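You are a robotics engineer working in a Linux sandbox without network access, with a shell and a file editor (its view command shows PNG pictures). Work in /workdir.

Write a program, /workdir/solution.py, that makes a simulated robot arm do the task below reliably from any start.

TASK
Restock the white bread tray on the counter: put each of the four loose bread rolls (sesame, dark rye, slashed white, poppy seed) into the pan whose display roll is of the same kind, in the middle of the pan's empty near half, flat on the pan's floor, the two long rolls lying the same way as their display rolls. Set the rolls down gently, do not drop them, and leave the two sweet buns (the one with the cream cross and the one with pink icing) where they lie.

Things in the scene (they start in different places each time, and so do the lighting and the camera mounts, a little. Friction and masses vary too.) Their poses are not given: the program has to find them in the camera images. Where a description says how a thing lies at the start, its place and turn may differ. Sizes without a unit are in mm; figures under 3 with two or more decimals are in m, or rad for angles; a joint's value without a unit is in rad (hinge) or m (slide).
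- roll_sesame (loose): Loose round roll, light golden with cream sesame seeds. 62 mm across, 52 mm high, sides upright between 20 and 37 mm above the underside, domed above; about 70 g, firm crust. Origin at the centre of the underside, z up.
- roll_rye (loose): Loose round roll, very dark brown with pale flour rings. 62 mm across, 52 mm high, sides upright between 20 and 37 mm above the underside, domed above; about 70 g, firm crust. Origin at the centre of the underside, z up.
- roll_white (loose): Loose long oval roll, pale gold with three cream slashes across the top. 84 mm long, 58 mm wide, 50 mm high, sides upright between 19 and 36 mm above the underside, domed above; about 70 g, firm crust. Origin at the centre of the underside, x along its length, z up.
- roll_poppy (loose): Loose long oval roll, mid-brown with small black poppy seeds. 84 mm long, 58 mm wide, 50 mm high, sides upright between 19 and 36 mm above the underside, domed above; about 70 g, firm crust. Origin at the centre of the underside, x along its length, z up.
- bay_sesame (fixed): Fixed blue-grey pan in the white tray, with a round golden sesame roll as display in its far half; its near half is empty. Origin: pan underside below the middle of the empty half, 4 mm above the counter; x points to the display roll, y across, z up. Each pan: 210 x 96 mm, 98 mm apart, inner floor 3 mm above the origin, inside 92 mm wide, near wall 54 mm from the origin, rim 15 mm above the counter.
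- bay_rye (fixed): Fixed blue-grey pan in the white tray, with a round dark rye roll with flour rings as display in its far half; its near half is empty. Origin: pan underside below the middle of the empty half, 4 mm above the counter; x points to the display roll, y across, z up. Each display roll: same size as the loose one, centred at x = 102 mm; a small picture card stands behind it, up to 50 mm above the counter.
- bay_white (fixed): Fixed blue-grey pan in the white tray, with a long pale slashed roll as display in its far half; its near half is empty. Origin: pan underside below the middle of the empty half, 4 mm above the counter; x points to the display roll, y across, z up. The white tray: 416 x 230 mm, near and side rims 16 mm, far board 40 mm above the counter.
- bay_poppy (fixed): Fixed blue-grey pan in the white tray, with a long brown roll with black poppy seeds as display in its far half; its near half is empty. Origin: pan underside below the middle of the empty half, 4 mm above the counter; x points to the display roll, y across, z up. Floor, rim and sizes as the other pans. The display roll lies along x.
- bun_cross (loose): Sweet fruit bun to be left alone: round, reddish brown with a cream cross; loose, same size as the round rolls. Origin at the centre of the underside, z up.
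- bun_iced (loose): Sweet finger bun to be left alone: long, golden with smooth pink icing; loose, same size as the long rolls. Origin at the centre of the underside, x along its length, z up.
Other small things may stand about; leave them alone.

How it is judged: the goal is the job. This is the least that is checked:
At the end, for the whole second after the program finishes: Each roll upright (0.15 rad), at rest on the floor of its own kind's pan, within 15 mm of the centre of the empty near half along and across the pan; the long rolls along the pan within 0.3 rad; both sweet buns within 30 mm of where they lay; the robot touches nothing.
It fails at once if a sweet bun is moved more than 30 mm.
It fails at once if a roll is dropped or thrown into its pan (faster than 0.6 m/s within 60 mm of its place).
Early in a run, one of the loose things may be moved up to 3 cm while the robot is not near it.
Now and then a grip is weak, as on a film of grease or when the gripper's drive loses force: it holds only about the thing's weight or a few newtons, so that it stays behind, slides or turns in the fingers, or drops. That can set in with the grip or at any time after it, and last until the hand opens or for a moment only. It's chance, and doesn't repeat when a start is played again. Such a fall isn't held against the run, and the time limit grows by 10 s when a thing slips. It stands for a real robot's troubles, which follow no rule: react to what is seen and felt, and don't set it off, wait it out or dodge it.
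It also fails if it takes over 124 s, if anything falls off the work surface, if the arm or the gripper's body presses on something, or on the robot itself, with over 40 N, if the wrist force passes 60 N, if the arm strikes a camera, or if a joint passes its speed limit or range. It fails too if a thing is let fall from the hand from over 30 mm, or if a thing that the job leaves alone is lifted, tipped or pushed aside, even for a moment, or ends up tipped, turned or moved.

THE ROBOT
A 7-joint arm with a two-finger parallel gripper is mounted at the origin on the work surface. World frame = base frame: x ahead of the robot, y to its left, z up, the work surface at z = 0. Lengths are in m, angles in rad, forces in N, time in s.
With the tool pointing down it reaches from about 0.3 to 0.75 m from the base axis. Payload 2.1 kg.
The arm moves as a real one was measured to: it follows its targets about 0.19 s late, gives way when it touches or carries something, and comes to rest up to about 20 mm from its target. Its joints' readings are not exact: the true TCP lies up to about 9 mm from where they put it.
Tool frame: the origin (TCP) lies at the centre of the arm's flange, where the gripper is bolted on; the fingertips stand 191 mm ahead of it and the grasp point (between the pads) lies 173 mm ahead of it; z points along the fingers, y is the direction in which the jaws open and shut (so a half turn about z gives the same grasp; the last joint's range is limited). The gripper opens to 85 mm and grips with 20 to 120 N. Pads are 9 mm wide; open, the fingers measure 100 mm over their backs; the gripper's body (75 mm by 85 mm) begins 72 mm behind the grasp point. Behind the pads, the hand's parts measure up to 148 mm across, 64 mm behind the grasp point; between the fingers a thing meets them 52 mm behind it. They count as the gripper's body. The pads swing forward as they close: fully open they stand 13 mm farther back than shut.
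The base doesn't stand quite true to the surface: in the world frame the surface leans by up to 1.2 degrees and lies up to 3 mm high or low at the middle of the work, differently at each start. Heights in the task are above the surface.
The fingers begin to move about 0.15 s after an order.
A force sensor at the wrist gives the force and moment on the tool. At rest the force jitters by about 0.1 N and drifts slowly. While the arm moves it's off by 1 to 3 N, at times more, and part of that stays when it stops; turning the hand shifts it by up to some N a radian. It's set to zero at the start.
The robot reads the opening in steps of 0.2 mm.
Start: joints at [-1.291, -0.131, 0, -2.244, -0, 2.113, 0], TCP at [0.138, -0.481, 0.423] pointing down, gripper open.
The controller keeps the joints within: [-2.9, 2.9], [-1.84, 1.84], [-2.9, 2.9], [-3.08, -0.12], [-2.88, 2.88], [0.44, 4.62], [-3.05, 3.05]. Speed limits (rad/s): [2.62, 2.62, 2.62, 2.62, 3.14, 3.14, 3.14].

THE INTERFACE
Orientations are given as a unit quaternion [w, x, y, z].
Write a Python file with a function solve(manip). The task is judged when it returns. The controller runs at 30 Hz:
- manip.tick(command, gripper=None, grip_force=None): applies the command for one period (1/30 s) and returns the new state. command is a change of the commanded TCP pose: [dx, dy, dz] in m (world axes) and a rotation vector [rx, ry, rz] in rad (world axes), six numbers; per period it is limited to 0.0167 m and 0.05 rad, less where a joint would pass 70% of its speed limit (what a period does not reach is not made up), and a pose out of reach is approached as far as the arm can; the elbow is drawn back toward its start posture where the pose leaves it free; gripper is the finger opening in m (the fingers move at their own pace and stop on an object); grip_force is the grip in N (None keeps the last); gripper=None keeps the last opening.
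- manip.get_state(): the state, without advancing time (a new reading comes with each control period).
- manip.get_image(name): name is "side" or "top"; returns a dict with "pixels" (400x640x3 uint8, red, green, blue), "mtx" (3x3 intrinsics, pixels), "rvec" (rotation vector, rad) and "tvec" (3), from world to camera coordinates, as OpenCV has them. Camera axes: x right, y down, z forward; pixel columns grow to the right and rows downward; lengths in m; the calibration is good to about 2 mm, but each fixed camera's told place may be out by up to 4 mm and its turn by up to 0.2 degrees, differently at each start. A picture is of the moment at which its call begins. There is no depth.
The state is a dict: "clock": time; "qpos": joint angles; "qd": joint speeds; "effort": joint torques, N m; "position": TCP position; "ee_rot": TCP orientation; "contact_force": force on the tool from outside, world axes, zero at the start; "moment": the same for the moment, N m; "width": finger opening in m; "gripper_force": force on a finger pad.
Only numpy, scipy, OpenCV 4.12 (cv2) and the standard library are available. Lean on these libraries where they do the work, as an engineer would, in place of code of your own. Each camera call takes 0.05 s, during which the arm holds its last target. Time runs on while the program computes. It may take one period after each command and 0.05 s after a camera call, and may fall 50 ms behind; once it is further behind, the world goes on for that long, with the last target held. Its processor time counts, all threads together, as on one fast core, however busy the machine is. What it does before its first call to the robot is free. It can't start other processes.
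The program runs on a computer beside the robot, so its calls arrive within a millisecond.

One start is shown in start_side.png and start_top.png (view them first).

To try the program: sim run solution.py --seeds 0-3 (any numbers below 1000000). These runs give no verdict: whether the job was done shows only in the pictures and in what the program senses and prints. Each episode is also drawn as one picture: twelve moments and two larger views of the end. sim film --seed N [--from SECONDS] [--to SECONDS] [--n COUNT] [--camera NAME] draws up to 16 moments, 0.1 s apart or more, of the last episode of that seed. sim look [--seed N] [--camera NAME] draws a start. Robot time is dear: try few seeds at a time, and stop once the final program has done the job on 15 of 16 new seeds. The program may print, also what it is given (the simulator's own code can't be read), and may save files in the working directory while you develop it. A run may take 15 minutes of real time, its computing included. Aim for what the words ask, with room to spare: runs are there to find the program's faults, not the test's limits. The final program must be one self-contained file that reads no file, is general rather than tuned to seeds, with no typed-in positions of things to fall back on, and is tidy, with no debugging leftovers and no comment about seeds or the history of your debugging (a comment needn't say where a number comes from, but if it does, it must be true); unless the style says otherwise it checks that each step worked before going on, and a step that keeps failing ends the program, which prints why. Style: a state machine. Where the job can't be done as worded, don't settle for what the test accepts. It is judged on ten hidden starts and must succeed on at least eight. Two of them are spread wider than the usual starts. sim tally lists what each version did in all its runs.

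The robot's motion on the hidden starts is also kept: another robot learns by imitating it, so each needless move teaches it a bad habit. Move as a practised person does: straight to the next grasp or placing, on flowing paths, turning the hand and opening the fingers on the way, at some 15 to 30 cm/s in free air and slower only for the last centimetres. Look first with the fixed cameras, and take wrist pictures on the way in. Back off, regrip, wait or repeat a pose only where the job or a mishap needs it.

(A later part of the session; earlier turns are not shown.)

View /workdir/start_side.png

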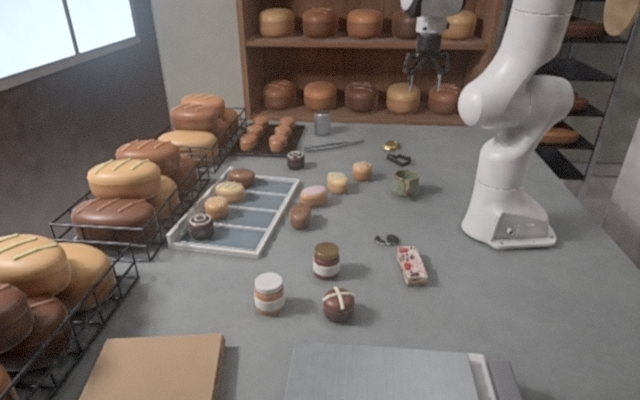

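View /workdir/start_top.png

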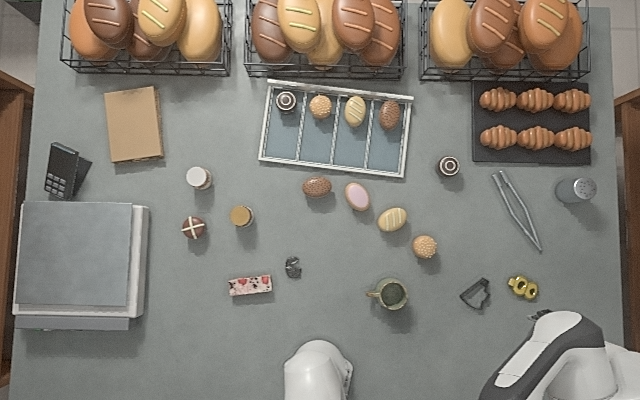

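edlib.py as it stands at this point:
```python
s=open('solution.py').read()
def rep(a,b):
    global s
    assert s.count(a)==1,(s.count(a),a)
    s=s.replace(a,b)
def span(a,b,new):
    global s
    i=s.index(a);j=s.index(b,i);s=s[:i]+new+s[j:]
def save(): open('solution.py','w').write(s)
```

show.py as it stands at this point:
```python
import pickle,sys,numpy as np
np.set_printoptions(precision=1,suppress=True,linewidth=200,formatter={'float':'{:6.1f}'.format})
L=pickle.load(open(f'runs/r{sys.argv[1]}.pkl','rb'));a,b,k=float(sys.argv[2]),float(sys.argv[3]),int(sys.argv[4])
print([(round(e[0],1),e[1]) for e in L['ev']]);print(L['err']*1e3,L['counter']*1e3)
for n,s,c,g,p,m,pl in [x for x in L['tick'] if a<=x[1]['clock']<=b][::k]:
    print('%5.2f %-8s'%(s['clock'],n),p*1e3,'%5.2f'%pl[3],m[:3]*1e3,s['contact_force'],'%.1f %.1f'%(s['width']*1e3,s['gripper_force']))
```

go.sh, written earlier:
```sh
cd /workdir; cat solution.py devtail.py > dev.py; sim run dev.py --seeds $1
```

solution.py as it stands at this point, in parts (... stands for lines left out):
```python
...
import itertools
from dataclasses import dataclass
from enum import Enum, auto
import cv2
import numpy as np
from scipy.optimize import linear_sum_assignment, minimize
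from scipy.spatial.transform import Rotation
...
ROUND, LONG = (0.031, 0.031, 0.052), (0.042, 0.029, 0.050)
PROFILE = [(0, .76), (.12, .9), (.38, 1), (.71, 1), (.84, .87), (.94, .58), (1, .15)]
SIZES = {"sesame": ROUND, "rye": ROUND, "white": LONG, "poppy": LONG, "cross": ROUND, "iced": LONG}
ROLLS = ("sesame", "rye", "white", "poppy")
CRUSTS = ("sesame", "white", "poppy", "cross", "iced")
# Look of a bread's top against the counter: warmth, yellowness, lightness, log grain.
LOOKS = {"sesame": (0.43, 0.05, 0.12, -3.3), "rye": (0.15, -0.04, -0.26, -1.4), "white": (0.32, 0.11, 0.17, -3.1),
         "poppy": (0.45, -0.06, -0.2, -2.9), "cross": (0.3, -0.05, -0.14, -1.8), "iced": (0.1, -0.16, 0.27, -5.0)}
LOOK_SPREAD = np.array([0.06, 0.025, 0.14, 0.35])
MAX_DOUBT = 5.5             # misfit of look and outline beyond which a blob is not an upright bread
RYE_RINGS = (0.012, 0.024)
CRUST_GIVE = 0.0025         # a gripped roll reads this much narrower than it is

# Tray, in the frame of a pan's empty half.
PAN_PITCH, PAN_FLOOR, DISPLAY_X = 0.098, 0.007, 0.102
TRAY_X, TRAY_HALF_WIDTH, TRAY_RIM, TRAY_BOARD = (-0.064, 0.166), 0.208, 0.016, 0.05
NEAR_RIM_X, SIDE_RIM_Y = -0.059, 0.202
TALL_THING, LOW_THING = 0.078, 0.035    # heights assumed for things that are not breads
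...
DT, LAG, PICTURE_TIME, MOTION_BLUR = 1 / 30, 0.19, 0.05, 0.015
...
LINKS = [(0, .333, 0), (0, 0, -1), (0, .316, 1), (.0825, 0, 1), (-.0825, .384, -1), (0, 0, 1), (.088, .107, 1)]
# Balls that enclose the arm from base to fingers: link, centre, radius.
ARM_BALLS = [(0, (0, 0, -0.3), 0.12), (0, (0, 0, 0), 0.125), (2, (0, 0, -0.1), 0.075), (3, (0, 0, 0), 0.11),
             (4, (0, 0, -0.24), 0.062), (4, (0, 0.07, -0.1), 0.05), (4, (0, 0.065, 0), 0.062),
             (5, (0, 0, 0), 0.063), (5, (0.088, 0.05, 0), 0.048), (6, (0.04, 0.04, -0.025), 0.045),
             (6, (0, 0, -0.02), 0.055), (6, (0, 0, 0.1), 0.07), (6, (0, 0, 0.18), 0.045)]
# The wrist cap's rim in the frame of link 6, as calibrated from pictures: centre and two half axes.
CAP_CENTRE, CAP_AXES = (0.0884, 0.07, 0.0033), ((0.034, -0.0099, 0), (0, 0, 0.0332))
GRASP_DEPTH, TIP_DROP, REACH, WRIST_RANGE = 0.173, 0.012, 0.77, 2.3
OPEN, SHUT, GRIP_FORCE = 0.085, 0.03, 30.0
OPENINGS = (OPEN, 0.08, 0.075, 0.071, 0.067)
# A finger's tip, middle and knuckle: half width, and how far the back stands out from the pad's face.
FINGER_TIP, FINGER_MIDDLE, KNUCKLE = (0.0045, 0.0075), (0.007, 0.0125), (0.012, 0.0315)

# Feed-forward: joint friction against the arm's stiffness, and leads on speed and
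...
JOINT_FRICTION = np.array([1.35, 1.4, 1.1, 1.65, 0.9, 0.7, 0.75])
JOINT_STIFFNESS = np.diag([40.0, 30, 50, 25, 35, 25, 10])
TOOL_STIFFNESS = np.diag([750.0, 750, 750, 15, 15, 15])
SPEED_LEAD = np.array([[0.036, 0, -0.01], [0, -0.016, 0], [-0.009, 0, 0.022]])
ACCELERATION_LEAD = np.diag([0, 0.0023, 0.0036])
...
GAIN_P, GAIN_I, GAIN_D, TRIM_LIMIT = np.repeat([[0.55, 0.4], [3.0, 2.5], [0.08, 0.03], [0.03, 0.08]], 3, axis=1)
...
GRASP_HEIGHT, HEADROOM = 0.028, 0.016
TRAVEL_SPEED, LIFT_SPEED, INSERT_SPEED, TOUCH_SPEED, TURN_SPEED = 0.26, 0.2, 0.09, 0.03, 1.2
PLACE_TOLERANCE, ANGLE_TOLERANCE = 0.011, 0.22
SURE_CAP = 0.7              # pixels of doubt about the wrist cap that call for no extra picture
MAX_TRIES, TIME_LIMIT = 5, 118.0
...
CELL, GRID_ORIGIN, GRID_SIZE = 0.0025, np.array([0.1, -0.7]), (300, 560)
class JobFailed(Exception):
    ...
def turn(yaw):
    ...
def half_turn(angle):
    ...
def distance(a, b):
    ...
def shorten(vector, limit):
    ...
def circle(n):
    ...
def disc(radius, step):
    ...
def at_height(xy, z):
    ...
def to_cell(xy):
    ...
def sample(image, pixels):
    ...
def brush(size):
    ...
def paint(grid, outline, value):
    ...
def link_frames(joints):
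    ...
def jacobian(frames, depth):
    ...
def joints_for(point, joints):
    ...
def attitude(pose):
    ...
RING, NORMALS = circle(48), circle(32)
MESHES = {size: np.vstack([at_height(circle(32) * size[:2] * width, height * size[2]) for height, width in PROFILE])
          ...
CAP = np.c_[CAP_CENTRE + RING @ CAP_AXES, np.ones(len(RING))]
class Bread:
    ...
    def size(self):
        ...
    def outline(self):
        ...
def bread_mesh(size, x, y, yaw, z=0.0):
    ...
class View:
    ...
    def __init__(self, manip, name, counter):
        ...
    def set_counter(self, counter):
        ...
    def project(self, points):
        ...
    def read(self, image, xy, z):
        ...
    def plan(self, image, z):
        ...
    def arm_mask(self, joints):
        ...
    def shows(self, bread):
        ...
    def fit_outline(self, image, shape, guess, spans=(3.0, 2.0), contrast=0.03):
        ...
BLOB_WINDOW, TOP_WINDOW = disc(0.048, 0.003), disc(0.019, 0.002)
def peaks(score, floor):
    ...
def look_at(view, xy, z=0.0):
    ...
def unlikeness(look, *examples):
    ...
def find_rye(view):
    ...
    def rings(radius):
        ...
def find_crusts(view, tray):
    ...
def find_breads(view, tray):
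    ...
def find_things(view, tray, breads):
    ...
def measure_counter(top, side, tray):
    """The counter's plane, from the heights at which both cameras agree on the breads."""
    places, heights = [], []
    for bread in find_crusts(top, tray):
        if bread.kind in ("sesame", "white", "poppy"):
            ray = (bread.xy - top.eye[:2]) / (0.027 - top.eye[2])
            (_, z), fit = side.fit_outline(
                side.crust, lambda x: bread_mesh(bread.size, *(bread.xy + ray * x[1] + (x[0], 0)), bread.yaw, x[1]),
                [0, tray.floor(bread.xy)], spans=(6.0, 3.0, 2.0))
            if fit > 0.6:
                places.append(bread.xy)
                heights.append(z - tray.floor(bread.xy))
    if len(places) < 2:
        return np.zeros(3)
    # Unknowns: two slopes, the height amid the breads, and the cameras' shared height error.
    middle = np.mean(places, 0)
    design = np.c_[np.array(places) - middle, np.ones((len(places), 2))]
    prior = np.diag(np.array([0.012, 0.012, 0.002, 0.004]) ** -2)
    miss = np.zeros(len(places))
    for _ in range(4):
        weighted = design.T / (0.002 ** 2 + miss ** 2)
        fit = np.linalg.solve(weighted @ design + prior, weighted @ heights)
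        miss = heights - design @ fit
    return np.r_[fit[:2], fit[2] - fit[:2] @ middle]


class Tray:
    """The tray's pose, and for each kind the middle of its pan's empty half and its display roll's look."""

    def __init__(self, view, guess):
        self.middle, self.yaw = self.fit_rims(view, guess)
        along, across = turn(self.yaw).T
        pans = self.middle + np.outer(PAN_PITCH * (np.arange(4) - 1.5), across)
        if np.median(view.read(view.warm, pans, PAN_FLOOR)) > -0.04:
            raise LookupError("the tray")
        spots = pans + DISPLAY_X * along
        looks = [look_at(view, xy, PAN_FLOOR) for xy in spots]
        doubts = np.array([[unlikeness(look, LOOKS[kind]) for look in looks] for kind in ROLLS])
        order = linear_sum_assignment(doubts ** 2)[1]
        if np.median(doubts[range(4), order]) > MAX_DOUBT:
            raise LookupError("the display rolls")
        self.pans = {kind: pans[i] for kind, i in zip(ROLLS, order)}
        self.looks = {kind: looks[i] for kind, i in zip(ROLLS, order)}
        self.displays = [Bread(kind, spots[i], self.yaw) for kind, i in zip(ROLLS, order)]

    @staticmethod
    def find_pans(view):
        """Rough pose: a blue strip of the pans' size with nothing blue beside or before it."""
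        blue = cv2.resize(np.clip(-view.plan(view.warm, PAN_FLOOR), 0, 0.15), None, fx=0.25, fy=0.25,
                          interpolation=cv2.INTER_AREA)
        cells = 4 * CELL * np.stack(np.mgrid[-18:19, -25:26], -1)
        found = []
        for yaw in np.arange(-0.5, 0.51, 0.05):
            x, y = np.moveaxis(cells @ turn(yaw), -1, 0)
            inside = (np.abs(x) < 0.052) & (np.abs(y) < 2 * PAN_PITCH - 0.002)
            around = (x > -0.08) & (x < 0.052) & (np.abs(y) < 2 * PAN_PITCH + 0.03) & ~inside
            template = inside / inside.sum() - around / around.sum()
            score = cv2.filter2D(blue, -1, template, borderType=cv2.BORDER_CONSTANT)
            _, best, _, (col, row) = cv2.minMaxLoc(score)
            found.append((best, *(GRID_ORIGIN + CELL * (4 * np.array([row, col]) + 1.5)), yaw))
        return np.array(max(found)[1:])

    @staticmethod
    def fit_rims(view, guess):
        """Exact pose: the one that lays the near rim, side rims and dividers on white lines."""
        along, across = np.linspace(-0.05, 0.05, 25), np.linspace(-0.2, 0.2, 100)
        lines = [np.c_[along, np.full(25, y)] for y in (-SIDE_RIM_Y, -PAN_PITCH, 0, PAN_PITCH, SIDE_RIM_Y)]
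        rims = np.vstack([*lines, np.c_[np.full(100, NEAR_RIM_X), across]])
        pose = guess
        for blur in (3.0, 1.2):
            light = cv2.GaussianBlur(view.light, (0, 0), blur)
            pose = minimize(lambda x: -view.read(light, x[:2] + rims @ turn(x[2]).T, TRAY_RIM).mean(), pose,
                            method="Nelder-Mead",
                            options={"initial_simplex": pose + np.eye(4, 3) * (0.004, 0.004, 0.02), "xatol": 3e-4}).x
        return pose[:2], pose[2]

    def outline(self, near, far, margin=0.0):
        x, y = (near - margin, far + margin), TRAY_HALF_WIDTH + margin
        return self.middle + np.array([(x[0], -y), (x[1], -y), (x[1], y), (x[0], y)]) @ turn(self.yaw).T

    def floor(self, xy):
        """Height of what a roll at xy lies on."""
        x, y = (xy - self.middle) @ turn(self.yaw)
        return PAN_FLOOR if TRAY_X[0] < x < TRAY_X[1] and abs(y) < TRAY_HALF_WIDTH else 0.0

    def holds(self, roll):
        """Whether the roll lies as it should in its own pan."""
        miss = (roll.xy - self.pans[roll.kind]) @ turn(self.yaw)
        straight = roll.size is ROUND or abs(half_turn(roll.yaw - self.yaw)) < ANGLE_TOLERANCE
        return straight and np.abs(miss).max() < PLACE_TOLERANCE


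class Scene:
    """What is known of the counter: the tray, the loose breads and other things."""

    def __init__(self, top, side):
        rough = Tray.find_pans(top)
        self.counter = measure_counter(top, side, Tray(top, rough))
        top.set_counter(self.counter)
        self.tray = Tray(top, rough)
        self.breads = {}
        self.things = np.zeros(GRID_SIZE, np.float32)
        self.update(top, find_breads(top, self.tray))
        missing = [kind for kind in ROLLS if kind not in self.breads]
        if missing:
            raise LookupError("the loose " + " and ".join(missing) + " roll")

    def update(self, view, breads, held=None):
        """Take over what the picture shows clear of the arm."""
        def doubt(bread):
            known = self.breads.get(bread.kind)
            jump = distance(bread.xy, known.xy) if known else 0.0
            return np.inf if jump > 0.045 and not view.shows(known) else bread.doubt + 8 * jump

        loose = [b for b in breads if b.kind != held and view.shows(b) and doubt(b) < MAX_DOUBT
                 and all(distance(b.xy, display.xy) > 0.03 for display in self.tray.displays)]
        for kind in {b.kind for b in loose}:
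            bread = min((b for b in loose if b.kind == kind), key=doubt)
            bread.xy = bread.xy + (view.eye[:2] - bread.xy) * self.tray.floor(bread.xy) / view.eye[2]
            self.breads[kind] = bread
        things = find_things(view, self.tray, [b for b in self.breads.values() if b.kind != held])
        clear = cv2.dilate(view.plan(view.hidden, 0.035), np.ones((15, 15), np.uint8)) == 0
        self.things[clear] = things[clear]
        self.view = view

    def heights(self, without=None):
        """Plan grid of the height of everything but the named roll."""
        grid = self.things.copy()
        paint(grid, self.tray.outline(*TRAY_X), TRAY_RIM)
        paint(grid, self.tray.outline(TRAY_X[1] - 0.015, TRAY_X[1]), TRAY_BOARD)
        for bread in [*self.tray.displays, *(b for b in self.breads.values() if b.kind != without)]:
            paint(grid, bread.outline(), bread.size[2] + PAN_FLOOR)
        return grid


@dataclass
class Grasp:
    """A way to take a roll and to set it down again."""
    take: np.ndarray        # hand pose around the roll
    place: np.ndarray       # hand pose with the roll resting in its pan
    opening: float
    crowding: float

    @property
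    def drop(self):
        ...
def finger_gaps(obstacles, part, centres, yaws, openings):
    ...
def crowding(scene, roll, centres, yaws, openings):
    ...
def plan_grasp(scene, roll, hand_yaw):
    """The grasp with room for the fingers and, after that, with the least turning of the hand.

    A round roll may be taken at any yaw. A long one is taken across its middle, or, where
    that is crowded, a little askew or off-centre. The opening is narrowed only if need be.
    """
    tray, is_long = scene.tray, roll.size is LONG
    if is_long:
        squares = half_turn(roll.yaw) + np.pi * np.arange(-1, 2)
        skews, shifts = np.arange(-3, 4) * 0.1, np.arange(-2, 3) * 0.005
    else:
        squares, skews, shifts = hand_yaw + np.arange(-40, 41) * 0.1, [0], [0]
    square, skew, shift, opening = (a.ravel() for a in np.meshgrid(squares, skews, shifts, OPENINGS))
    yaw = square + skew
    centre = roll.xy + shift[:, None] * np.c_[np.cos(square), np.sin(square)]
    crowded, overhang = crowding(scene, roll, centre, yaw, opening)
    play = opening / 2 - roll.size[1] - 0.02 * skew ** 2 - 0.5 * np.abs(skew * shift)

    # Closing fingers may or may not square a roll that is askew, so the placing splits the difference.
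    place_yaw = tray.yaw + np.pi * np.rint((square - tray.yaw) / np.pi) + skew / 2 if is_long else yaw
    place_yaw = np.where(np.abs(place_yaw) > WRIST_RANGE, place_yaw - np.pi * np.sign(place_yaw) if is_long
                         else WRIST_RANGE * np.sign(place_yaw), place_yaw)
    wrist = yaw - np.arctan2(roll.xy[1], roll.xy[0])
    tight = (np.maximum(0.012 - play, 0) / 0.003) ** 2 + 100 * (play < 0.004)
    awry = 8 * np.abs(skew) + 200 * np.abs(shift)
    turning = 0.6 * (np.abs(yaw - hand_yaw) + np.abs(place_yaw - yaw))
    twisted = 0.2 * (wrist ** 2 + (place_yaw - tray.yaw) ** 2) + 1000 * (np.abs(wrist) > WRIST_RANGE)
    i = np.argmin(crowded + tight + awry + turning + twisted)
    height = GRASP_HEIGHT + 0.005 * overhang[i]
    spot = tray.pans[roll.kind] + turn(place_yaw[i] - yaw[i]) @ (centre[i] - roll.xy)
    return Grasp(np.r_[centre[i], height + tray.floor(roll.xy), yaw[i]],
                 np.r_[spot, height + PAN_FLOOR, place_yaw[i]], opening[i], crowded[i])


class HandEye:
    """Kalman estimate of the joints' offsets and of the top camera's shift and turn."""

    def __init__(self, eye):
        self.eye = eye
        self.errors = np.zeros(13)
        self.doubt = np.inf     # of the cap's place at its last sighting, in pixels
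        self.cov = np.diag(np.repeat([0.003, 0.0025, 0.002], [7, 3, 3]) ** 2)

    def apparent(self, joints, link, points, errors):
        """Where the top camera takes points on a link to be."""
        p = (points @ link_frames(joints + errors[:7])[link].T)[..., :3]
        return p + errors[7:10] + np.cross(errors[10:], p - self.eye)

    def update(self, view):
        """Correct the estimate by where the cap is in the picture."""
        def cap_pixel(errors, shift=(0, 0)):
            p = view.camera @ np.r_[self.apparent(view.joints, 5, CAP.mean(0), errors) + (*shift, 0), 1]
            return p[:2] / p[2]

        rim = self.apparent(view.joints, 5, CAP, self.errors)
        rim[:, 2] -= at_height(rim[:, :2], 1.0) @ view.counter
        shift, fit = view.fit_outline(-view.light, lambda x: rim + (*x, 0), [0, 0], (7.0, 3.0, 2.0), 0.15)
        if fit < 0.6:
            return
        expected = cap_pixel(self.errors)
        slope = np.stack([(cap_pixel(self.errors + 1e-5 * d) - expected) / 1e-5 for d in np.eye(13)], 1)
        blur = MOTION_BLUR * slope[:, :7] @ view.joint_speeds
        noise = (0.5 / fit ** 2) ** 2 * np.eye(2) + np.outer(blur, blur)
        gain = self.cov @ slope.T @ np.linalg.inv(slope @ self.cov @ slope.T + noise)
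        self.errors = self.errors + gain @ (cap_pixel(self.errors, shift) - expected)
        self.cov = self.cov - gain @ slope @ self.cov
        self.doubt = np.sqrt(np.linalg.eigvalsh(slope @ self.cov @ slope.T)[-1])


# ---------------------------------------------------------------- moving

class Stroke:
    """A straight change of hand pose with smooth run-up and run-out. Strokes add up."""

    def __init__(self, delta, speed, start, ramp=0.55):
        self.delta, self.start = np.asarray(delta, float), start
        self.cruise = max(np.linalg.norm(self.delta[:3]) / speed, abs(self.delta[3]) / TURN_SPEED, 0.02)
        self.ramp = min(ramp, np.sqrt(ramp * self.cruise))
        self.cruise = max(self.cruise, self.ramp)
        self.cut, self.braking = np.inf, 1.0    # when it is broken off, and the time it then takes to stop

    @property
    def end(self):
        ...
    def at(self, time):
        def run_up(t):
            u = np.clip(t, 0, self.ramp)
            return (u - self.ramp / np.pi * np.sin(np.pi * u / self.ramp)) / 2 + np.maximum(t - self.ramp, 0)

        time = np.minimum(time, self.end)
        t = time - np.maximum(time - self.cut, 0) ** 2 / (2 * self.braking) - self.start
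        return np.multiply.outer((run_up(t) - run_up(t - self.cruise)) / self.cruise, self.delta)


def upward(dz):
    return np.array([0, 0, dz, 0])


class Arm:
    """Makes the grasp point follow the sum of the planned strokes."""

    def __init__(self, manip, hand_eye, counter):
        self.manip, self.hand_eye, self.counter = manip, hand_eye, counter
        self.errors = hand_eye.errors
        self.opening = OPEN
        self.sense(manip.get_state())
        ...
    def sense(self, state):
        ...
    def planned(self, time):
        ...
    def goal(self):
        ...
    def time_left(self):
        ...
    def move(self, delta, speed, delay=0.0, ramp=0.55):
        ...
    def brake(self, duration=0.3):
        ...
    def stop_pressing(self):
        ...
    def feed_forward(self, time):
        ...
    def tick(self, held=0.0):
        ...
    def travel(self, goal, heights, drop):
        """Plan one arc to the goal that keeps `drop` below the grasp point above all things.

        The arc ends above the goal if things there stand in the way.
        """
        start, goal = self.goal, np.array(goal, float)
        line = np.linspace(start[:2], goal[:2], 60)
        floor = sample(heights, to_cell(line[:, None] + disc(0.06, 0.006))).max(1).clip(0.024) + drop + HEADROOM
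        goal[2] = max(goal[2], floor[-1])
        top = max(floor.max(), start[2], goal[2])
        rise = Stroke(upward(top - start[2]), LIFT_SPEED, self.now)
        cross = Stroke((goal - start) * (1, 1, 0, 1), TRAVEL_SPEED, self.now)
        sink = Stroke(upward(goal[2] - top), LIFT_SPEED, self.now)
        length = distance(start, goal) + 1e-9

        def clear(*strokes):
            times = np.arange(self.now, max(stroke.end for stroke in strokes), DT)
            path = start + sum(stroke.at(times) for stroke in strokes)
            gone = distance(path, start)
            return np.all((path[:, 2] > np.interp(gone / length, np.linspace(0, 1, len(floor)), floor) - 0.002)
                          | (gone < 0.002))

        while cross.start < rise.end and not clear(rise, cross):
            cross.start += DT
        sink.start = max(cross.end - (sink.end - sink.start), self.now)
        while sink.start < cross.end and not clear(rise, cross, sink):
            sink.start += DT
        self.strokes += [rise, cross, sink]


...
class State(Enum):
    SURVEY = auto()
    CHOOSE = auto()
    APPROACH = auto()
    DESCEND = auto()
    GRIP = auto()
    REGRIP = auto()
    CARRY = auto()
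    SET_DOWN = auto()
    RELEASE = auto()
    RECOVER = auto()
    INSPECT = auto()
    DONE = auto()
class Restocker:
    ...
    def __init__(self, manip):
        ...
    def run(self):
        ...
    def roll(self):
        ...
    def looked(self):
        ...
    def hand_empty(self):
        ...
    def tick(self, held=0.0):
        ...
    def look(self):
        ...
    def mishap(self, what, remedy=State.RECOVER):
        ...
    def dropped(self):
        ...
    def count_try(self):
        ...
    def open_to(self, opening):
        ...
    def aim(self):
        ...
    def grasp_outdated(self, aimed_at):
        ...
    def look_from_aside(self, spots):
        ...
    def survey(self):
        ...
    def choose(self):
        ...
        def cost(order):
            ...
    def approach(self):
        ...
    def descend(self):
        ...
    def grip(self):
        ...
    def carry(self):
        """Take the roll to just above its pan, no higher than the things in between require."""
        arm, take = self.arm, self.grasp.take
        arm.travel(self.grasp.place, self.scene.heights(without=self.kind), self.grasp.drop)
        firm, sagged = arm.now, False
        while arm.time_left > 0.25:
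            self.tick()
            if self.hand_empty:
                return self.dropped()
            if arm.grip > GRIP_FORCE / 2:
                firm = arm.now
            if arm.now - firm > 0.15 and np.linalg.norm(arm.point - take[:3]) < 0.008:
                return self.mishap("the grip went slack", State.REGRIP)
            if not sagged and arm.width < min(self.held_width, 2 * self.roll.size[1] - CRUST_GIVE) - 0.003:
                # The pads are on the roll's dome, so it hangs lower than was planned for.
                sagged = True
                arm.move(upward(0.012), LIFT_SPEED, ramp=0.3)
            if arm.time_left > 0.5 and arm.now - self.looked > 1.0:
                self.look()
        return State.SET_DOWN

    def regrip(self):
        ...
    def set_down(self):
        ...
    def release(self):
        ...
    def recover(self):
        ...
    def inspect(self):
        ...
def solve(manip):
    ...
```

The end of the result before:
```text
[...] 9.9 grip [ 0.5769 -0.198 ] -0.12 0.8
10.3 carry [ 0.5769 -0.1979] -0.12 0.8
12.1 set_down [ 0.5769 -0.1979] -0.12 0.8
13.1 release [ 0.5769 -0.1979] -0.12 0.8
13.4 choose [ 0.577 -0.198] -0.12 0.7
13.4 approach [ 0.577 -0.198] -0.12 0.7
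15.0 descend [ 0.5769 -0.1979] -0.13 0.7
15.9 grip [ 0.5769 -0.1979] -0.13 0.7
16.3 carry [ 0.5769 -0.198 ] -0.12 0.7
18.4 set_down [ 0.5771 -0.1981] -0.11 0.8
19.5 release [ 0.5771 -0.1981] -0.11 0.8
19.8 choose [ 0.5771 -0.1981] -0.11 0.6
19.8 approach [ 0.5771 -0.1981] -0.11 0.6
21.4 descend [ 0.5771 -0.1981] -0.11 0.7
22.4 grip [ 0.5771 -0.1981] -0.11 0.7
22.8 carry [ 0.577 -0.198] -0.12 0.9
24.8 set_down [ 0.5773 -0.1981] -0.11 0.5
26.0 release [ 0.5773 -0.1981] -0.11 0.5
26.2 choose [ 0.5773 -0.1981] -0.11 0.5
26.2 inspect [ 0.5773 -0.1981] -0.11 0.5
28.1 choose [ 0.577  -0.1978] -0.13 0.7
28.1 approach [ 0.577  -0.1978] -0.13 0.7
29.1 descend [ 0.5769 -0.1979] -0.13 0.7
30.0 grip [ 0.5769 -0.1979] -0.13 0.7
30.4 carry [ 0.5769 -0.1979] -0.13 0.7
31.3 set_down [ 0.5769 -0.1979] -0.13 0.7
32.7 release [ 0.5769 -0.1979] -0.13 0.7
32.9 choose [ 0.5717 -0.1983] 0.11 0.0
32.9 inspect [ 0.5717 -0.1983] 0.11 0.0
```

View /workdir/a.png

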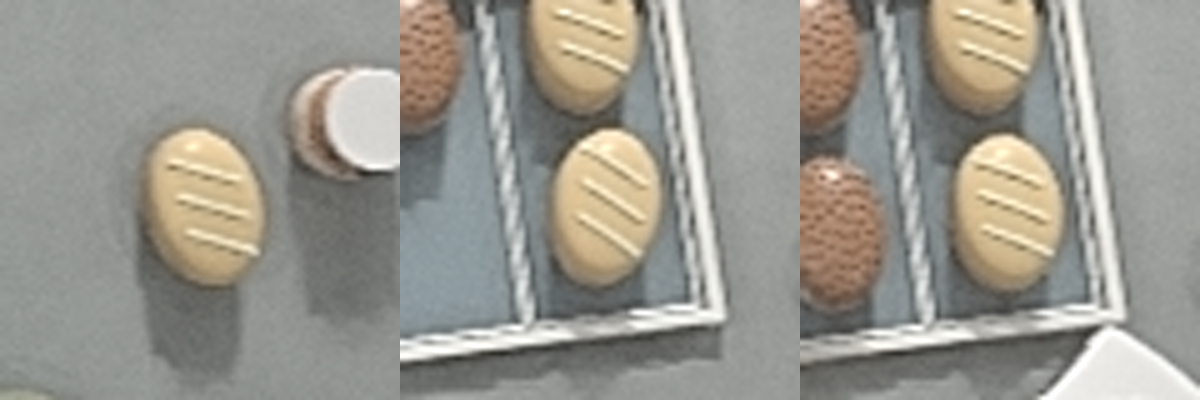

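```bash
cd /workdir && python3 - <<'E'
import pickle,numpy as np,cv2,glob
import solution as S
np.set_printoptions(precision=2,suppress=True,linewidth=200)
for n in range(29):
    try:L=pickle.load(open(f'runs/r{n}.pkl','rb'))
    except: continue
    ev=L['ev'];T=L['tick']
    at=lambda t:min(T,key=lambda x:abs(x[1]['clock']-t))
    for i,(t,s,k,b) in enumerate(ev):
        if s=='carry' and k in('white','poppy') and i+2<len(ev) and ev[i+2][1]=='release':
            hy=at(t)[6][3];sk=S.half_turn(hy-b[k][1]);tr=ev[i+2][0];py=at(tr)[6][3]
            later=[e[3][k] for e in ev[i+3:] if e[3][k][2]>tr]
            if later: print(n,k,'skew %.2f'%sk,'rel after %.2f'%S.half_turn(py-later[0][1]),'w %.1f'%(at(t+.6)[1]['width']*1e3), '***' if abs(sk)>.07 else '')
L=pickle.load(open('runs/r28.pkl','rb'))
for x in L['tick'][30:130:4]: print('%.2f'%x[1]['clock'],np.array(x[1]['qpos']),np.array(x[1]['qd']))
E
cat gp.py
```

```text
0 poppy skew 0.00 rel after -0.02 w 53.9 
0 white skew -0.00 rel after -0.03 w 55.0 
1 white skew -0.00 rel after -0.04 w 55.1 
1 poppy skew -0.00 rel after 0.01 w 54.8 
2 white skew -0.00 rel after -0.00 w 55.0 
2 poppy skew -0.00 rel after 0.02 w 55.0 
3 white skew -0.01 rel after -0.03 w 55.1 
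3 poppy skew 0.00 rel after 0.01 w 54.8 
4 white skew -0.01 rel after 0.05 w 55.3 
4 poppy skew 0.03 rel after 0.03 w 54.8 
5 white skew -0.01 rel after -0.00 w 55.1 
6 white skew -0.00 rel after -0.03 w 55.1 
7 white skew -0.00 rel after -0.00 w 55.0 
8 poppy skew -0.09 rel after -0.08 w 54.1 ***
9 white skew -0.26 rel after -0.26 w 56.2 ***
9 poppy skew 0.10 rel after 0.11 w 55.3 ***
10 white skew 0.00 rel after -0.00 w 54.8 
11 white skew 0.00 rel after -0.01 w 55.0 
11 poppy skew 0.00 rel after 0.20 w 54.2 
12 white skew 0.10 rel after 0.09 w 55.4 ***
12 poppy skew -0.00 rel after -0.01 w 55.0 
13 poppy skew -0.29 rel after -0.35 w 55.7 ***
13 white skew -0.00 rel after 0.04 w 54.8 
14 poppy skew -0.00 rel after 0.01 w 55.0 
14 white skew 0.00 rel after -0.00 w 54.8 
15 poppy skew 0.01 rel after -0.04 w 54.7 
16 white skew 0.01 rel after 0.02 w 55.0 
16 poppy skew 0.01 rel after 0.02 w 55.1 
17 white skew 0.30 rel after 0.24 w 56.8 ***
18 poppy skew 0.00 rel after 0.00 w 54.2 
18 white skew -0.00 rel after -0.01 w 54.8 
19 poppy skew -0.00 rel after -0.03 w 55.0 
20 poppy skew -0.00 rel after 0.00 w 55.0 
23 poppy skew 0.10 rel after 0.06 w 55.0 ***
24 white skew -0.00 rel after -0.02 w 54.8 
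24 poppy skew -0.00 rel after 0.01 w 55.6 
24 white skew -0.00 rel after -0.70 w 55.0 
25 poppy skew 0.00 rel after -0.02 w 54.8 
25 white skew 0.00 rel after 0.02 w 54.8 
26 white skew 0.00 rel after -0.00 w 55.0 
27 white skew -0.29 rel after 0.08 w 54.4 ***
27 poppy skew 0.00 rel after -0.03 w 55.0 
28 white skew 0.00 rel after 0.00 w 54.7 
1.77 [-1.11 -0.65  0.11 -2.7   0.08  2.04  0.06] [ 0.36 -0.68  0.19 -0.46  0.18 -0.27  0.17]
1.95 [-1.04 -0.78  0.15 -2.78  0.12  1.99  0.1 ] [ 0.43 -0.69  0.23 -0.37  0.19 -0.24  0.25]
2.08 [-0.98 -0.87  0.18 -2.82  0.15  1.96  0.13] [ 0.46 -0.64  0.26 -0.32  0.29 -0.31  0.26]
2.27 [-0.89 -0.97  0.23 -2.87  0.2   1.9   0.19] [ 0.53 -0.54  0.35 -0.21  0.29 -0.26  0.36]
2.40 [-0.82 -1.04  0.28 -2.89  0.25  1.86  0.24] [ 0.52 -0.45  0.36 -0.13  0.4  -0.28  0.35]
2.58 [-0.72 -1.11  0.36 -2.91  0.33  1.82  0.31] [ 0.55 -0.28  0.46 -0.02  0.37 -0.18  0.43]
2.72 [-0.65 -1.14  0.41 -2.91  0.38  1.8   0.36] [ 0.5  -0.16  0.42  0.01  0.43 -0.14  0.4 ]
2.90 [-0.56 -1.14  0.49 -2.89  0.45  1.78  0.44] [ 0.48  0.02  0.44  0.2   0.32 -0.05  0.46]
3.03 [-0.5  -1.13  0.55 -2.86  0.5   1.78  0.5 ] [0.44 0.22 0.43 0.23 0.37 0.   0.44]
3.22 [-0.41 -1.06  0.63 -2.81  0.55  1.82  0.59] [0.42 0.52 0.42 0.27 0.18 0.35 0.48]
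3.35 [-0.36 -0.99  0.69 -2.78  0.58  1.87  0.65] [0.39 0.6  0.45 0.21 0.25 0.49 0.48]
3.53 [-0.3  -0.86  0.78 -2.75  0.61  2.    0.74] [0.26 0.81 0.59 0.15 0.09 0.74 0.46]
3.67 [-0.28 -0.74  0.87 -2.73  0.61  2.11  0.8 ] [-0.02  1.    0.75  0.21  0.01  0.99  0.52]
3.85 [-0.32 -0.53  1.03 -2.67  0.57  2.29  0.92] [-0.38  1.25  0.92  0.34 -0.48  0.86  0.67]
3.98 [-0.4  -0.37  1.16 -2.63  0.44  2.39  1.02] [-0.91  1.17  1.11  0.4  -1.49  0.67  1.09]
4.17 [-0.55 -0.13  1.32 -2.57  0.1   2.49  1.28] [-0.23  1.33  0.21  0.22 -1.58  0.43  1.3 ]
4.30 [-0.55  0.01  1.32 -2.54 -0.02  2.54  1.37] [ 0.02  0.82 -0.18  0.15 -0.45  0.2   0.21]
4.48 [-0.54  0.08  1.26 -2.54 -0.05  2.55  1.38] [ 0.2   0.07 -0.29  0.   -0.11  0.01 -0.  ]
4.62 [-0.49  0.08  1.23 -2.53 -0.07  2.55  1.38] [ 0.52 -0.   -0.33  0.06 -0.16  0.02  0.17]
4.75 [-0.42  0.08  1.18 -2.53 -0.09  2.55  1.41] [ 0.48  0.   -0.42  0.01 -0.07  0.04  0.11]
4.88 [-0.36  0.08  1.12 -2.53 -0.1   2.56  1.42] [ 0.39  0.   -0.47  0.01 -0.09  0.02  0.03]
5.02 [-0.31  0.08  1.06 -2.52 -0.11  2.56  1.42] [ 0.43  0.   -0.4   0.03 -0.07  0.01  0.11]
5.15 [-0.24  0.09  1.   -2.52 -0.14  2.57  1.47] [ 0.51  0.05 -0.46 -0.   -0.32  0.15  0.38]
5.28 [-0.18  0.1   0.94 -2.52 -0.16  2.59  1.49] [ 0.4   0.13 -0.43  0.   -0.14  0.08  0.07]
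5.42 [-0.13  0.12  0.87 -2.52 -0.2   2.6   1.52] [ 0.45  0.24 -0.55  0.   -0.43  0.18  0.27]
from off import *
np.set_printoptions(precision=3)
for k in range(24):
    d=pickle.load(open(f'data/s{k}.pkl','rb'));m=M(d)
    side,top=(View(m,n,np.zeros(3)) for n in('side','top'));sc=Scene(top,side)
    if k==7:
        sc.breads['poppy'].xy=np.array([.414,.159])
    o=''
    for kind in ROLLS:
        r=sc.breads[kind];t=time.process_time();g=plan_grasp(sc,r,0.);dt=time.process_time()-t
        o+='| %s y%5.2f p%5.2f sk%5.2f sh%2.0f o%2.0f z%2.0f c%4.1f '%(kind[:3],g.take[3],g.place[3],half_turn(g.take[3]-r.yaw)*(r.size is LONG),1e3*distance(g.take,r.xy),g.opening*1e3,g.take[2]*1e3,g.crowding)
    print('%2d'%k,o,'%.0fms'%(dt*1e3))
```

```bash
cd /workdir && python3 - <<'E'
from edlib import *
import edlib
rep('CRUST_GIVE = 0.0025         # a gripped roll reads this much narrower than it is',
'''CRUST_GIVE = 0.003          # a gripped roll reads this much narrower than it is
SKEW_WIDTH = 0.015          # a long roll gripped askew reads wider by this times the angle squared''')
rep('GRASP_DEPTH, TIP_DROP, REACH, WRIST_RANGE = 0.173, 0.012, 0.77, 2.3','GRASP_DEPTH, TIP_DROP, REACH, EASY_REACH, WRIST_RANGE = 0.173, 0.012, 0.77, 0.38, 2.3')
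rep('''    opening: float
    crowding: float
''','''    opening: float
    skew: float             # of the hand against a long roll
    crowding: float
''')
rep('''    # Closing fingers may or may not square a roll that is askew, so the placing splits the difference.
''','')
rep('+ skew / 2 if is_long','+ skew if is_long')
rep('opening[i], crowded[i])','opening[i], skew[i], crowded[i])')
rep('''"""A straight change of hand pose with smooth run-up and run-out. Strokes add up."""

    def __init__(self, delta, speed, start, ramp=0.55):
        self.delta, self.start = np.asarray(delta, float), start
''','''"""A change of hand pose with smooth run-up and run-out, off the straight by `bow` midway. Strokes add up."""

    def __init__(self, delta, speed, start, ramp=0.55, bow=(0, 0, 0, 0)):
        self.delta, self.bow, self.start = np.asarray(delta, float), np.asarray(bow, float), start
''')
rep('''        return np.multiply.outer((run_up(t) - run_up(t - self.cruise)) / self.cruise, self.delta)
''','''        share = (run_up(t) - run_up(t - self.cruise)) / self.cruise
        return np.multiply.outer(share, self.delta) + np.multiply.outer(4 * share * (1 - share), self.bow)
''')
rep('''class Arm:
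''','''def bow_round_base(start, goal):
    """The bow that keeps a stroke within easy reach, or at least no nearer to the base than its ends."""
    share = np.linspace(0.1, 0.9, 9)
    line = start[:2] + np.outer(share, (goal - start)[:2])
    lack = min(EASY_REACH, np.hypot(*start[:2]), np.hypot(*goal[:2])) - np.hypot(*line.T)
    middle = line.mean(0)
    return np.r_[middle / np.hypot(*middle), 0, 0] * max(np.max(lack / (4 * share * (1 - share))), 0)


class Arm:
''')
rep('''        line = np.linspace(start[:2], goal[:2], 60)
''','''        cross = Stroke((goal - start) * (1, 1, 0, 1), TRAVEL_SPEED, self.now, bow=bow_round_base(start, goal))
        since = np.linspace(0, cross.end - cross.start, 70)
        line = (start + cross.at(cross.start + since))[:, :2]
''')
rep('''        cross = Stroke((goal - start) * (1, 1, 0, 1), TRAVEL_SPEED, self.now)
''','')
rep('''        length = distance(start, goal) + 1e-9
''','')
rep('''            gone = distance(path, start)
            return np.all((path[:, 2] > np.interp(gone / length, np.linspace(0, 1, len(floor)), floor) - 0.002)
                          | (gone < 0.002))
''','''            above = path[:, 2] > np.interp(times - cross.start, since, floor) - 0.002
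            return np.all(above | (distance(path, start) < 0.002))
''')
rep('''        firm, sagged = arm.now, False
''','''        began = firm = arm.now
        sagged = squared = False
''')
rep('''            if not sagged and arm.width < min(self.held_width, 2 * self.roll.size[1] - CRUST_GIVE) - 0.003:
''','''            if skew and not squared and arm.now > began + 0.5:
                # The width tells how far the closing fingers have squared a roll that was taken askew.
                squared = True
                share = np.clip(0.7 - (arm.width - square_width) / (SKEW_WIDTH * skew ** 2), 0, 1)
                arm.move([0, 0, 0, -share * skew], TRAVEL_SPEED)
            if not sagged and arm.width < min(self.held_width, square_width) - 0.003:
''')
rep('''        arm, take = self.arm, self.grasp.take
''','''        arm, take, skew = self.arm, self.grasp.take, self.grasp.skew
        square_width = 2 * self.roll.size[1] - CRUST_GIVE
''')
edlib.save()
E
awk 'length>120{print FNR": "length}' solution.py; bash go.sh 33,35 2>&1 || true
```

```text
seed 33: ran (30.17 s, 0.11 s of it while the program computed)
  peaks (forces smoothed over 0.04 s; joint_speed as a share of its limit): {'wrist_N': 6.88, 'joint_speed': 0.4}
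  printed:
    All four rolls lie in their pans.
    end errors {'sesame': ([2.9, 0.9], ''), 'rye': ([2.0, 0.3], ''), 'white': ([-0.4, 0.3], 0.0), 'poppy': ([1.9, -0.3], 0.0)}
    buns moved {'cross': 0.2, 'iced': 0.1}
    log 30
seed 35: ran (29.46 s, 0.11 s of it while the program computed)
  peaks (forces smoothed over 0.04 s; joint_speed as a share of its limit): {'wrist_N': 7.6, 'joint_speed': 0.28}
  printed:
    All four rolls lie in their pans.
    end errors {'sesame': ([1.1, -1.4], ''), 'rye': ([0.4, -3.0], ''), 'white': ([2.2, 0.8], -0.05), 'poppy': ([2.9, -0.6], 0.03)}
    buns moved {'cross': 0.2, 'iced': 0.7}
    log 29
seed 33 drawn, picture: /workdir/pics/film_61_33.png
seed 35 drawn, picture: /workdir/pics/film_61_35.png
2 run
```

```bash
cd /workdir && cat > slacktail.py <<'E'

_solve2=solve
def solve(manip):
    S={'n':0,'t':None,'was':False}
    class W:
        def get_state(s): return manip.get_state()
        def get_image(s,n): return manip.get_image(n)
        def tick(s,c,g=None,f=None):
            st=dict(manip.tick(c,g,f));shut=g==SHUT
            if shut and not S['was']: S['n']+=1;S['t']=st['clock']
            S['was']=shut
            if shut and S['n'] in (1,4) and st['clock']>S['t']+(0 if S['n']==1 else 0.6): st['gripper_force']=2.0
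            return st
    _solve2(W())
E
cat solution.py devtail.py slacktail.py > slack.py; sim run slack.py --seeds 36; python3 show.py 31 2 9 3 | cut -c1-900
```

```text
seed 36: ran (32.67 s, 0.21 s of it while the program computed)
  peaks (forces smoothed over 0.04 s; joint_speed as a share of its limit): {'wrist_N': 11.19, 'joint_speed': 0.51}
  printed:
    3.0 s, sesame roll: the grip went slack
    19.1 s, white roll: the grip went slack
    All four rolls lie in their pans.
    end errors {'sesame': ([-1.0, -4.2], ''), 'rye': ([3.6, 0.3], ''), 'white': ([-1.8, 2.3], -0.02), 'poppy': ([2.2, 1.3], 0.0)}
    buns moved {'cross': 0.3, 'iced': 0.0}
    log 31
seed 36 drawn, picture: /workdir/pics/film_62_36.png
1 run
[(0.0, 'survey'), (0.3, 'choose'), (0.3, 'approach'), (1.5, 'descend'), (2.5, 'grip'), (2.9, 'carry'), (3.0, 'regrip'), (3.5, 'grip'), (3.9, 'carry'), (6.2, 'set_down'), (7.2, 'release'), (7.4, 'choose'), (7.4, 'approach'), (9.4, 'descend'), (10.4, 'grip'), (10.8, 'carry'), (13.4, 'set_down'), (14.6, 'release'), (14.9, 'choose'), (14.9, 'approach'), (17.4, 'descend'), (18.4, 'grip'), (18.8, 'carry'), (19.1, 'regrip'), (19.8, 'grip'), (20.2, 'carry'), (22.0, 'set_down'), (23.5, 'release'), (23.7, 'choose'), (23.7, 'approach'), (25.0, 'descend'), (25.9, 'grip'), (26.3, 'carry'), (27.9, 'set_down'), (29.1, 'release'), (29.3, 'choose'), (29.3, 'inspect')]
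[   1.2    1.8    1.7   -2.0   -0.6    0.1    0.0   -0.5   -1.1   -0.6   -0.8    1.0    0.8] [ -11.9   -4.3    7.7]
 2.04 descend  [ 376.0 -437.6   78.5] -1.19 [  -1.4   -0.9    1.3] [   0.4   -0.8    1.4] 85.0 0.0
 2.14 descend  [ 373.5 -439.7   69.9] -1.19 [   1.1    1.1   -3.2] [   0.6   -0.9    1.4] 85.0 0.0
 2.24 descend  [ 373.4 -439.2   60.5] -1.19 [   1.1    0.7   -2.9] [  -0.5    0.0   -0.1] 85.0 0.0
 2.34 descend  [ 374.1 -438.0   49.5] -1.19 [   0.5   -0.6   -0.9] [   0.6    0.4   -0.3] 85.0 0.0
 2.44 descend  [ 373.7 -437.1   39.6] -1.19 [   0.9   -1.5   -0.0] [   0.6    0.5   -0.7] 85.0 0.0
 2.59 grip     [ 373.2 -436.7   33.0] -1.19 [   1.4   -1.8   -1.0] [   0.1   -0.5   -0.8] 85.0 2.0
 2.69 grip     [ 372.4 -435.5   28.5] -1.19 [   2.1   -3.1   -0.5] [   0.1   -0.1   -0.3] 76.6 2.0
 2.79 grip     [ 372.6 -435.8   28.8] -1.19 [   1.9   -2.7   -0.8] [  -0.4    0.2   -0.6] 61.6 2.0
 2.89 carry    [ 374.1 -437.5   30.6] -1.19 [   0.4   -1.0   -2.6] [   0.2   -0.1   -0.4] 59.6 2.0
 2.99 carry    [ 374.0 -437.7   30.5] -1.19 [   0.6   -0.8   -2.5] [   0.4    0.2   -0.8] 59.6 2.0
 3.09 regrip   [ 373.8 -437.6   29.9] -1.19 [   0.8   -1.0   -1.9] [   0.4   -0.1   -0.4] 59.6 2.0
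 3.19 regrip   [ 374.1 -437.4   29.9] -1.19 [   0.5   -1.2   -1.2] [   0.0    0.4   -0.7] 59.6 2.0
 3.29 regrip   [ 373.7 -438.5   29.7] -1.19 [   0.8   -0.1    2.0] [  -0.2    0.1   -0.3] 59.6 2.0
 3.44 regrip   [ 374.3 -438.7   30.0] -1.19 [   0.3    0.2    0.0] [  -0.1    0.3   -0.5] 59.6 32.3
 3.54 grip     [ 374.4 -438.4   29.9] -1.19 [   0.2   -0.1    0.1] [  -0.1    0.3    0.4] 73.1 0.0
 3.69 grip     [ 374.0 -438.6   29.7] -1.19 [   0.6    0.1    0.3] [  -0.1    0.1    0.0] 81.4 0.0
 3.79 grip     [ 373.8 -438.8   29.7] -1.19 [   0.8    0.2    0.3] [  -0.1   -0.1   -0.2] 66.6 0.0
 3.89 grip     [ 374.3 -439.1   30.4] -1.19 [   0.3    0.5   -0.4] [   0.2   -0.2   -0.2] 59.5 32.5
 3.99 carry    [ 375.1 -439.6   31.1] -1.19 [  -0.5    1.0   -1.1] [   0.2    0.1   -0.3] 59.5 32.5
 4.09 carry    [ 375.1 -439.2   30.7] -1.19 [  -0.6    0.7   -0.7] [   0.1   -0.2   -0.3] 59.5 32.5
 4.19 carry    [ 375.4 -438.6   30.6] -1.19 [  -0.8    0.1   -0.4] [   0.3    0.1   -0.7] 59.5 32.5
 4.29 carry    [ 375.7 -437.5   31.8] -1.19 [  -1.1   -1.1    1.3] [  -0.1    0.3   -1.5] 59.5 32.5
 4.39 carry    [ 375.7 -437.0   37.6] -1.19 [  -1.1   -1.5    3.2] [   0.7    0.1   -1.6] 59.5 32.5
 4.49 carry    [ 375.4 -437.4   50.4] -1.19 [  -0.9   -1.2    3.6] [   1.3    0.2   -2.1] 59.5 32.5
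 4.59 carry    [ 376.0 -437.1   68.7] -1.19 [  -0.9   -0.7    2.5] [  -0.2   -0.5   -1.3] 59.5 32.5
 4.74 carry    [ 382.8 -429.6   98.0] -1.19 [  -2.0    0.2   -0.5] [  -0.1   -0.2   -0.5] 59.5 32.5
 4.84 carry    [ 391.3 -419.6  112.8] -1.19 [  -1.8    3.1   -1.9] [  -1.2   -1.2    0.5] 59.5 32.5
 4.94 carry    [ 403.0 -403.6  120.4] -1.19 [  -1.2    5.3   -1.6] [  -0.6   -1.5    0.3] 59.5 32.5
 5.04 carry    [ 417.4 -380.8  122.4] -1.19 [  -1.3    3.7   -0.7] [  -0.1   -0.3   -0.3] 59.5 32.5
 5.14 carry    [ 432.9 -355.8  122.2] -1.19 [  -2.3    0.2   -0.2] [  -0.4   -1.1   -1.2] 59.5 32.5
 5.24 carry    [ 447.2 -333.2  121.7] -1.19 [  -2.0   -0.9    0.3] [   0.1   -1.0   -0.9] 59.5 32.5
 5.34 carry    [ 460.4 -312.7  121.4] -1.19 [  -0.6    0.1    0.6] [   0.6   -1.0   -0.3] 59.5 32.5
 5.44 carry    [ 474.0 -291.5  121.7] -1.19 [   0.3    0.5    0.3] [   0.8   -0.9    0.2] 59.5 32.5
 5.54 carry    [ 488.0 -269.1  122.5] -1.19 [   0.9   -0.4   -0.5] [   1.1    0.5   -1.3] 59.5 32.5
 5.64 carry    [ 502.7 -247.3  123.5] -1.19 [   0.7   -0.7   -1.5] [   1.5    0.2   -0.1] 59.5 32.5
 5.79 carry    [ 525.4 -215.6  123.4] -1.19 [  -0.1   -0.1   -1.4] [   1.2    0.7   -1.6] 59.5 32.5
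 5.89 carry    [ 539.6 -194.9  121.7] -1.19 [   0.3    0.8    0.1] [   0.1   -0.1   -0.8] 59.5 32.5
 5.99 carry    [ 553.5 -174.0  118.3] -1.19 [   0.9    1.4    0.8] [  -0.2   -0.2   -0.5] 59.5 32.5
 6.09 carry    [ 568.1 -152.2  112.4] -1.19 [   0.9    1.2   -1.1] [   0.3    0.9    0.3] 59.5 32.5
 6.19 set_down [ 581.7 -131.4  102.1] -1.19 [   0.9    0.4   -3.4] [   0.6    0.0   -0.1] 59.5 32.5
 6.29 set_down [ 591.7 -113.5   88.3] -1.19 [   1.5   -1.6   -3.3] [   1.2    1.6   -0.4] 59.5 32.5
 6.39 set_down [ 598.2 -101.6   74.6] -1.19 [   1.8   -3.6   -0.2] [  -0.1    1.2   -1.2] 59.5 32.5
 6.49 set_down [ 601.6  -97.9   64.1] -1.19 [   1.3   -2.9    3.8] [   0.1    1.5   -0.5] 59.5 32.5
 6.59 set_down [ 602.2  -99.3   57.8] -1.19 [   1.3   -0.7    3.8] [  -0.1    0.1   -0.6] 59.5 32.5
 6.69 set_down [ 602.1 -101.7   54.8] -1.19 [   1.4    1.7   -0.7] [  -0.6   -0.3   -0.0] 59.5 32.5
 6.79 set_down [ 602.6 -102.0   51.4] -1.19 [   0.9    2.0   -2.8] [  -0.2   -0.1    0.3] 59.5 32.5
 6.89 set_down [ 602.6 -100.9   46.0] -1.19 [   0.9    0.9   -0.8] [  -0.0   -0.4   -0.6] 59.5 32.5
 6.99 set_down [ 601.9 -100.6   41.3] -1.19 [   1.6    0.6    0.9] [  -0.4    0.3   -0.9] 59.5 32.5
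 7.09 set_down [ 601.8 -101.2   38.9] -1.19 [   1.7    1.1    0.3] [  -0.5   -0.2   -0.5] 59.5 32.5
 7.19 set_down [ 602.6 -101.6   37.8] -1.19 [   0.9    1.6   -1.6] [  -1.0    0.0    3.8] 59.5 32.9
 7.34 release  [ 603.3 -101.7   37.7] -1.19 [   0.2    1.7   -4.5] [   0.3   -0.4    3.4] 59.5 32.8
 7.44 release  [ 603.3 -100.4   36.9] -1.19 [   0.2    0.4   -8.2] [   0.4    0.1    0.1] 68.0 0.0
 7.54 approach [ 602.6  -99.7   35.7] -1.19 [   0.9   -0.4    0.2] [   0.2   -0.1   -0.2] 78.4 0.0
 7.64 approach [ 602.2 -100.3   35.0] -1.19 [   1.3    0.2    2.7] [  -0.1    0.3   -0.4] 78.5 0.0
 7.74 approach [ 603.0  -99.7   37.8] -1.19 [   0.5   -0.3    0.3] [  -0.2    0.4   -0.3] 78.5 0.0
 7.84 approach [ 603.3  -98.4   41.4] -1.19 [   0.2   -1.6    0.3] [  -0.1    0.6   -0.8] 78.5 0.0
 7.99 approach [ 603.1  -98.2   47.5] -1.19 [   0.4   -1.8    3.2] [  -0.1   -0.5   -1.9] 78.5 0.0
 8.09 approach [ 603.3  -99.0   64.8] -1.17 [   0.1   -1.1    5.2] [   0.8   -0.3   -0.7] 78.5 0.0
 8.19 approach [ 604.2  -98.4   78.0] -1.13 [  -1.1   -1.2    2.6] [   1.6   -0.5    0.0] 78.5 0.0
 8.29 approach [ 605.3  -94.5   87.1] -1.07 [  -4.4   -1.4   -1.1] [   1.3    0.2    1.8] 84.9 0.0
 8.39 approach [ 597.8  -85.7   88.4] -1.00 [  -2.5   -1.2   -1.4] [   1.5   -1.4    0.4] 85.0 0.0
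 8.49 approach [ 586.2  -72.6   85.9] -0.92 [  -0.5    0.9    1.1] [   1.6   -1.0   -0.6] 85.0 0.0
 8.64 approach [ 575.5  -54.2   84.5] -0.81 [  -2.2    2.4    2.5] [   1.0    0.1    1.7] 85.0 0.0
 8.74 approach [ 555.2  -17.7   85.7] -0.73 [  -2.6   -1.2    1.3] [   1.5    0.2   -0.5] 85.0 0.0
 8.84 approach [ 540.1    5.3   86.9] -0.65 [  -1.3   -2.1    0.1] [   1.5    1.3    0.2] 85.0 0.0
 8.94 approach [ 525.2   25.4   87.3] -0.57 [  -0.2   -0.2   -0.3] [   0.9   -0.1   -0.5] 85.0 0.0
```

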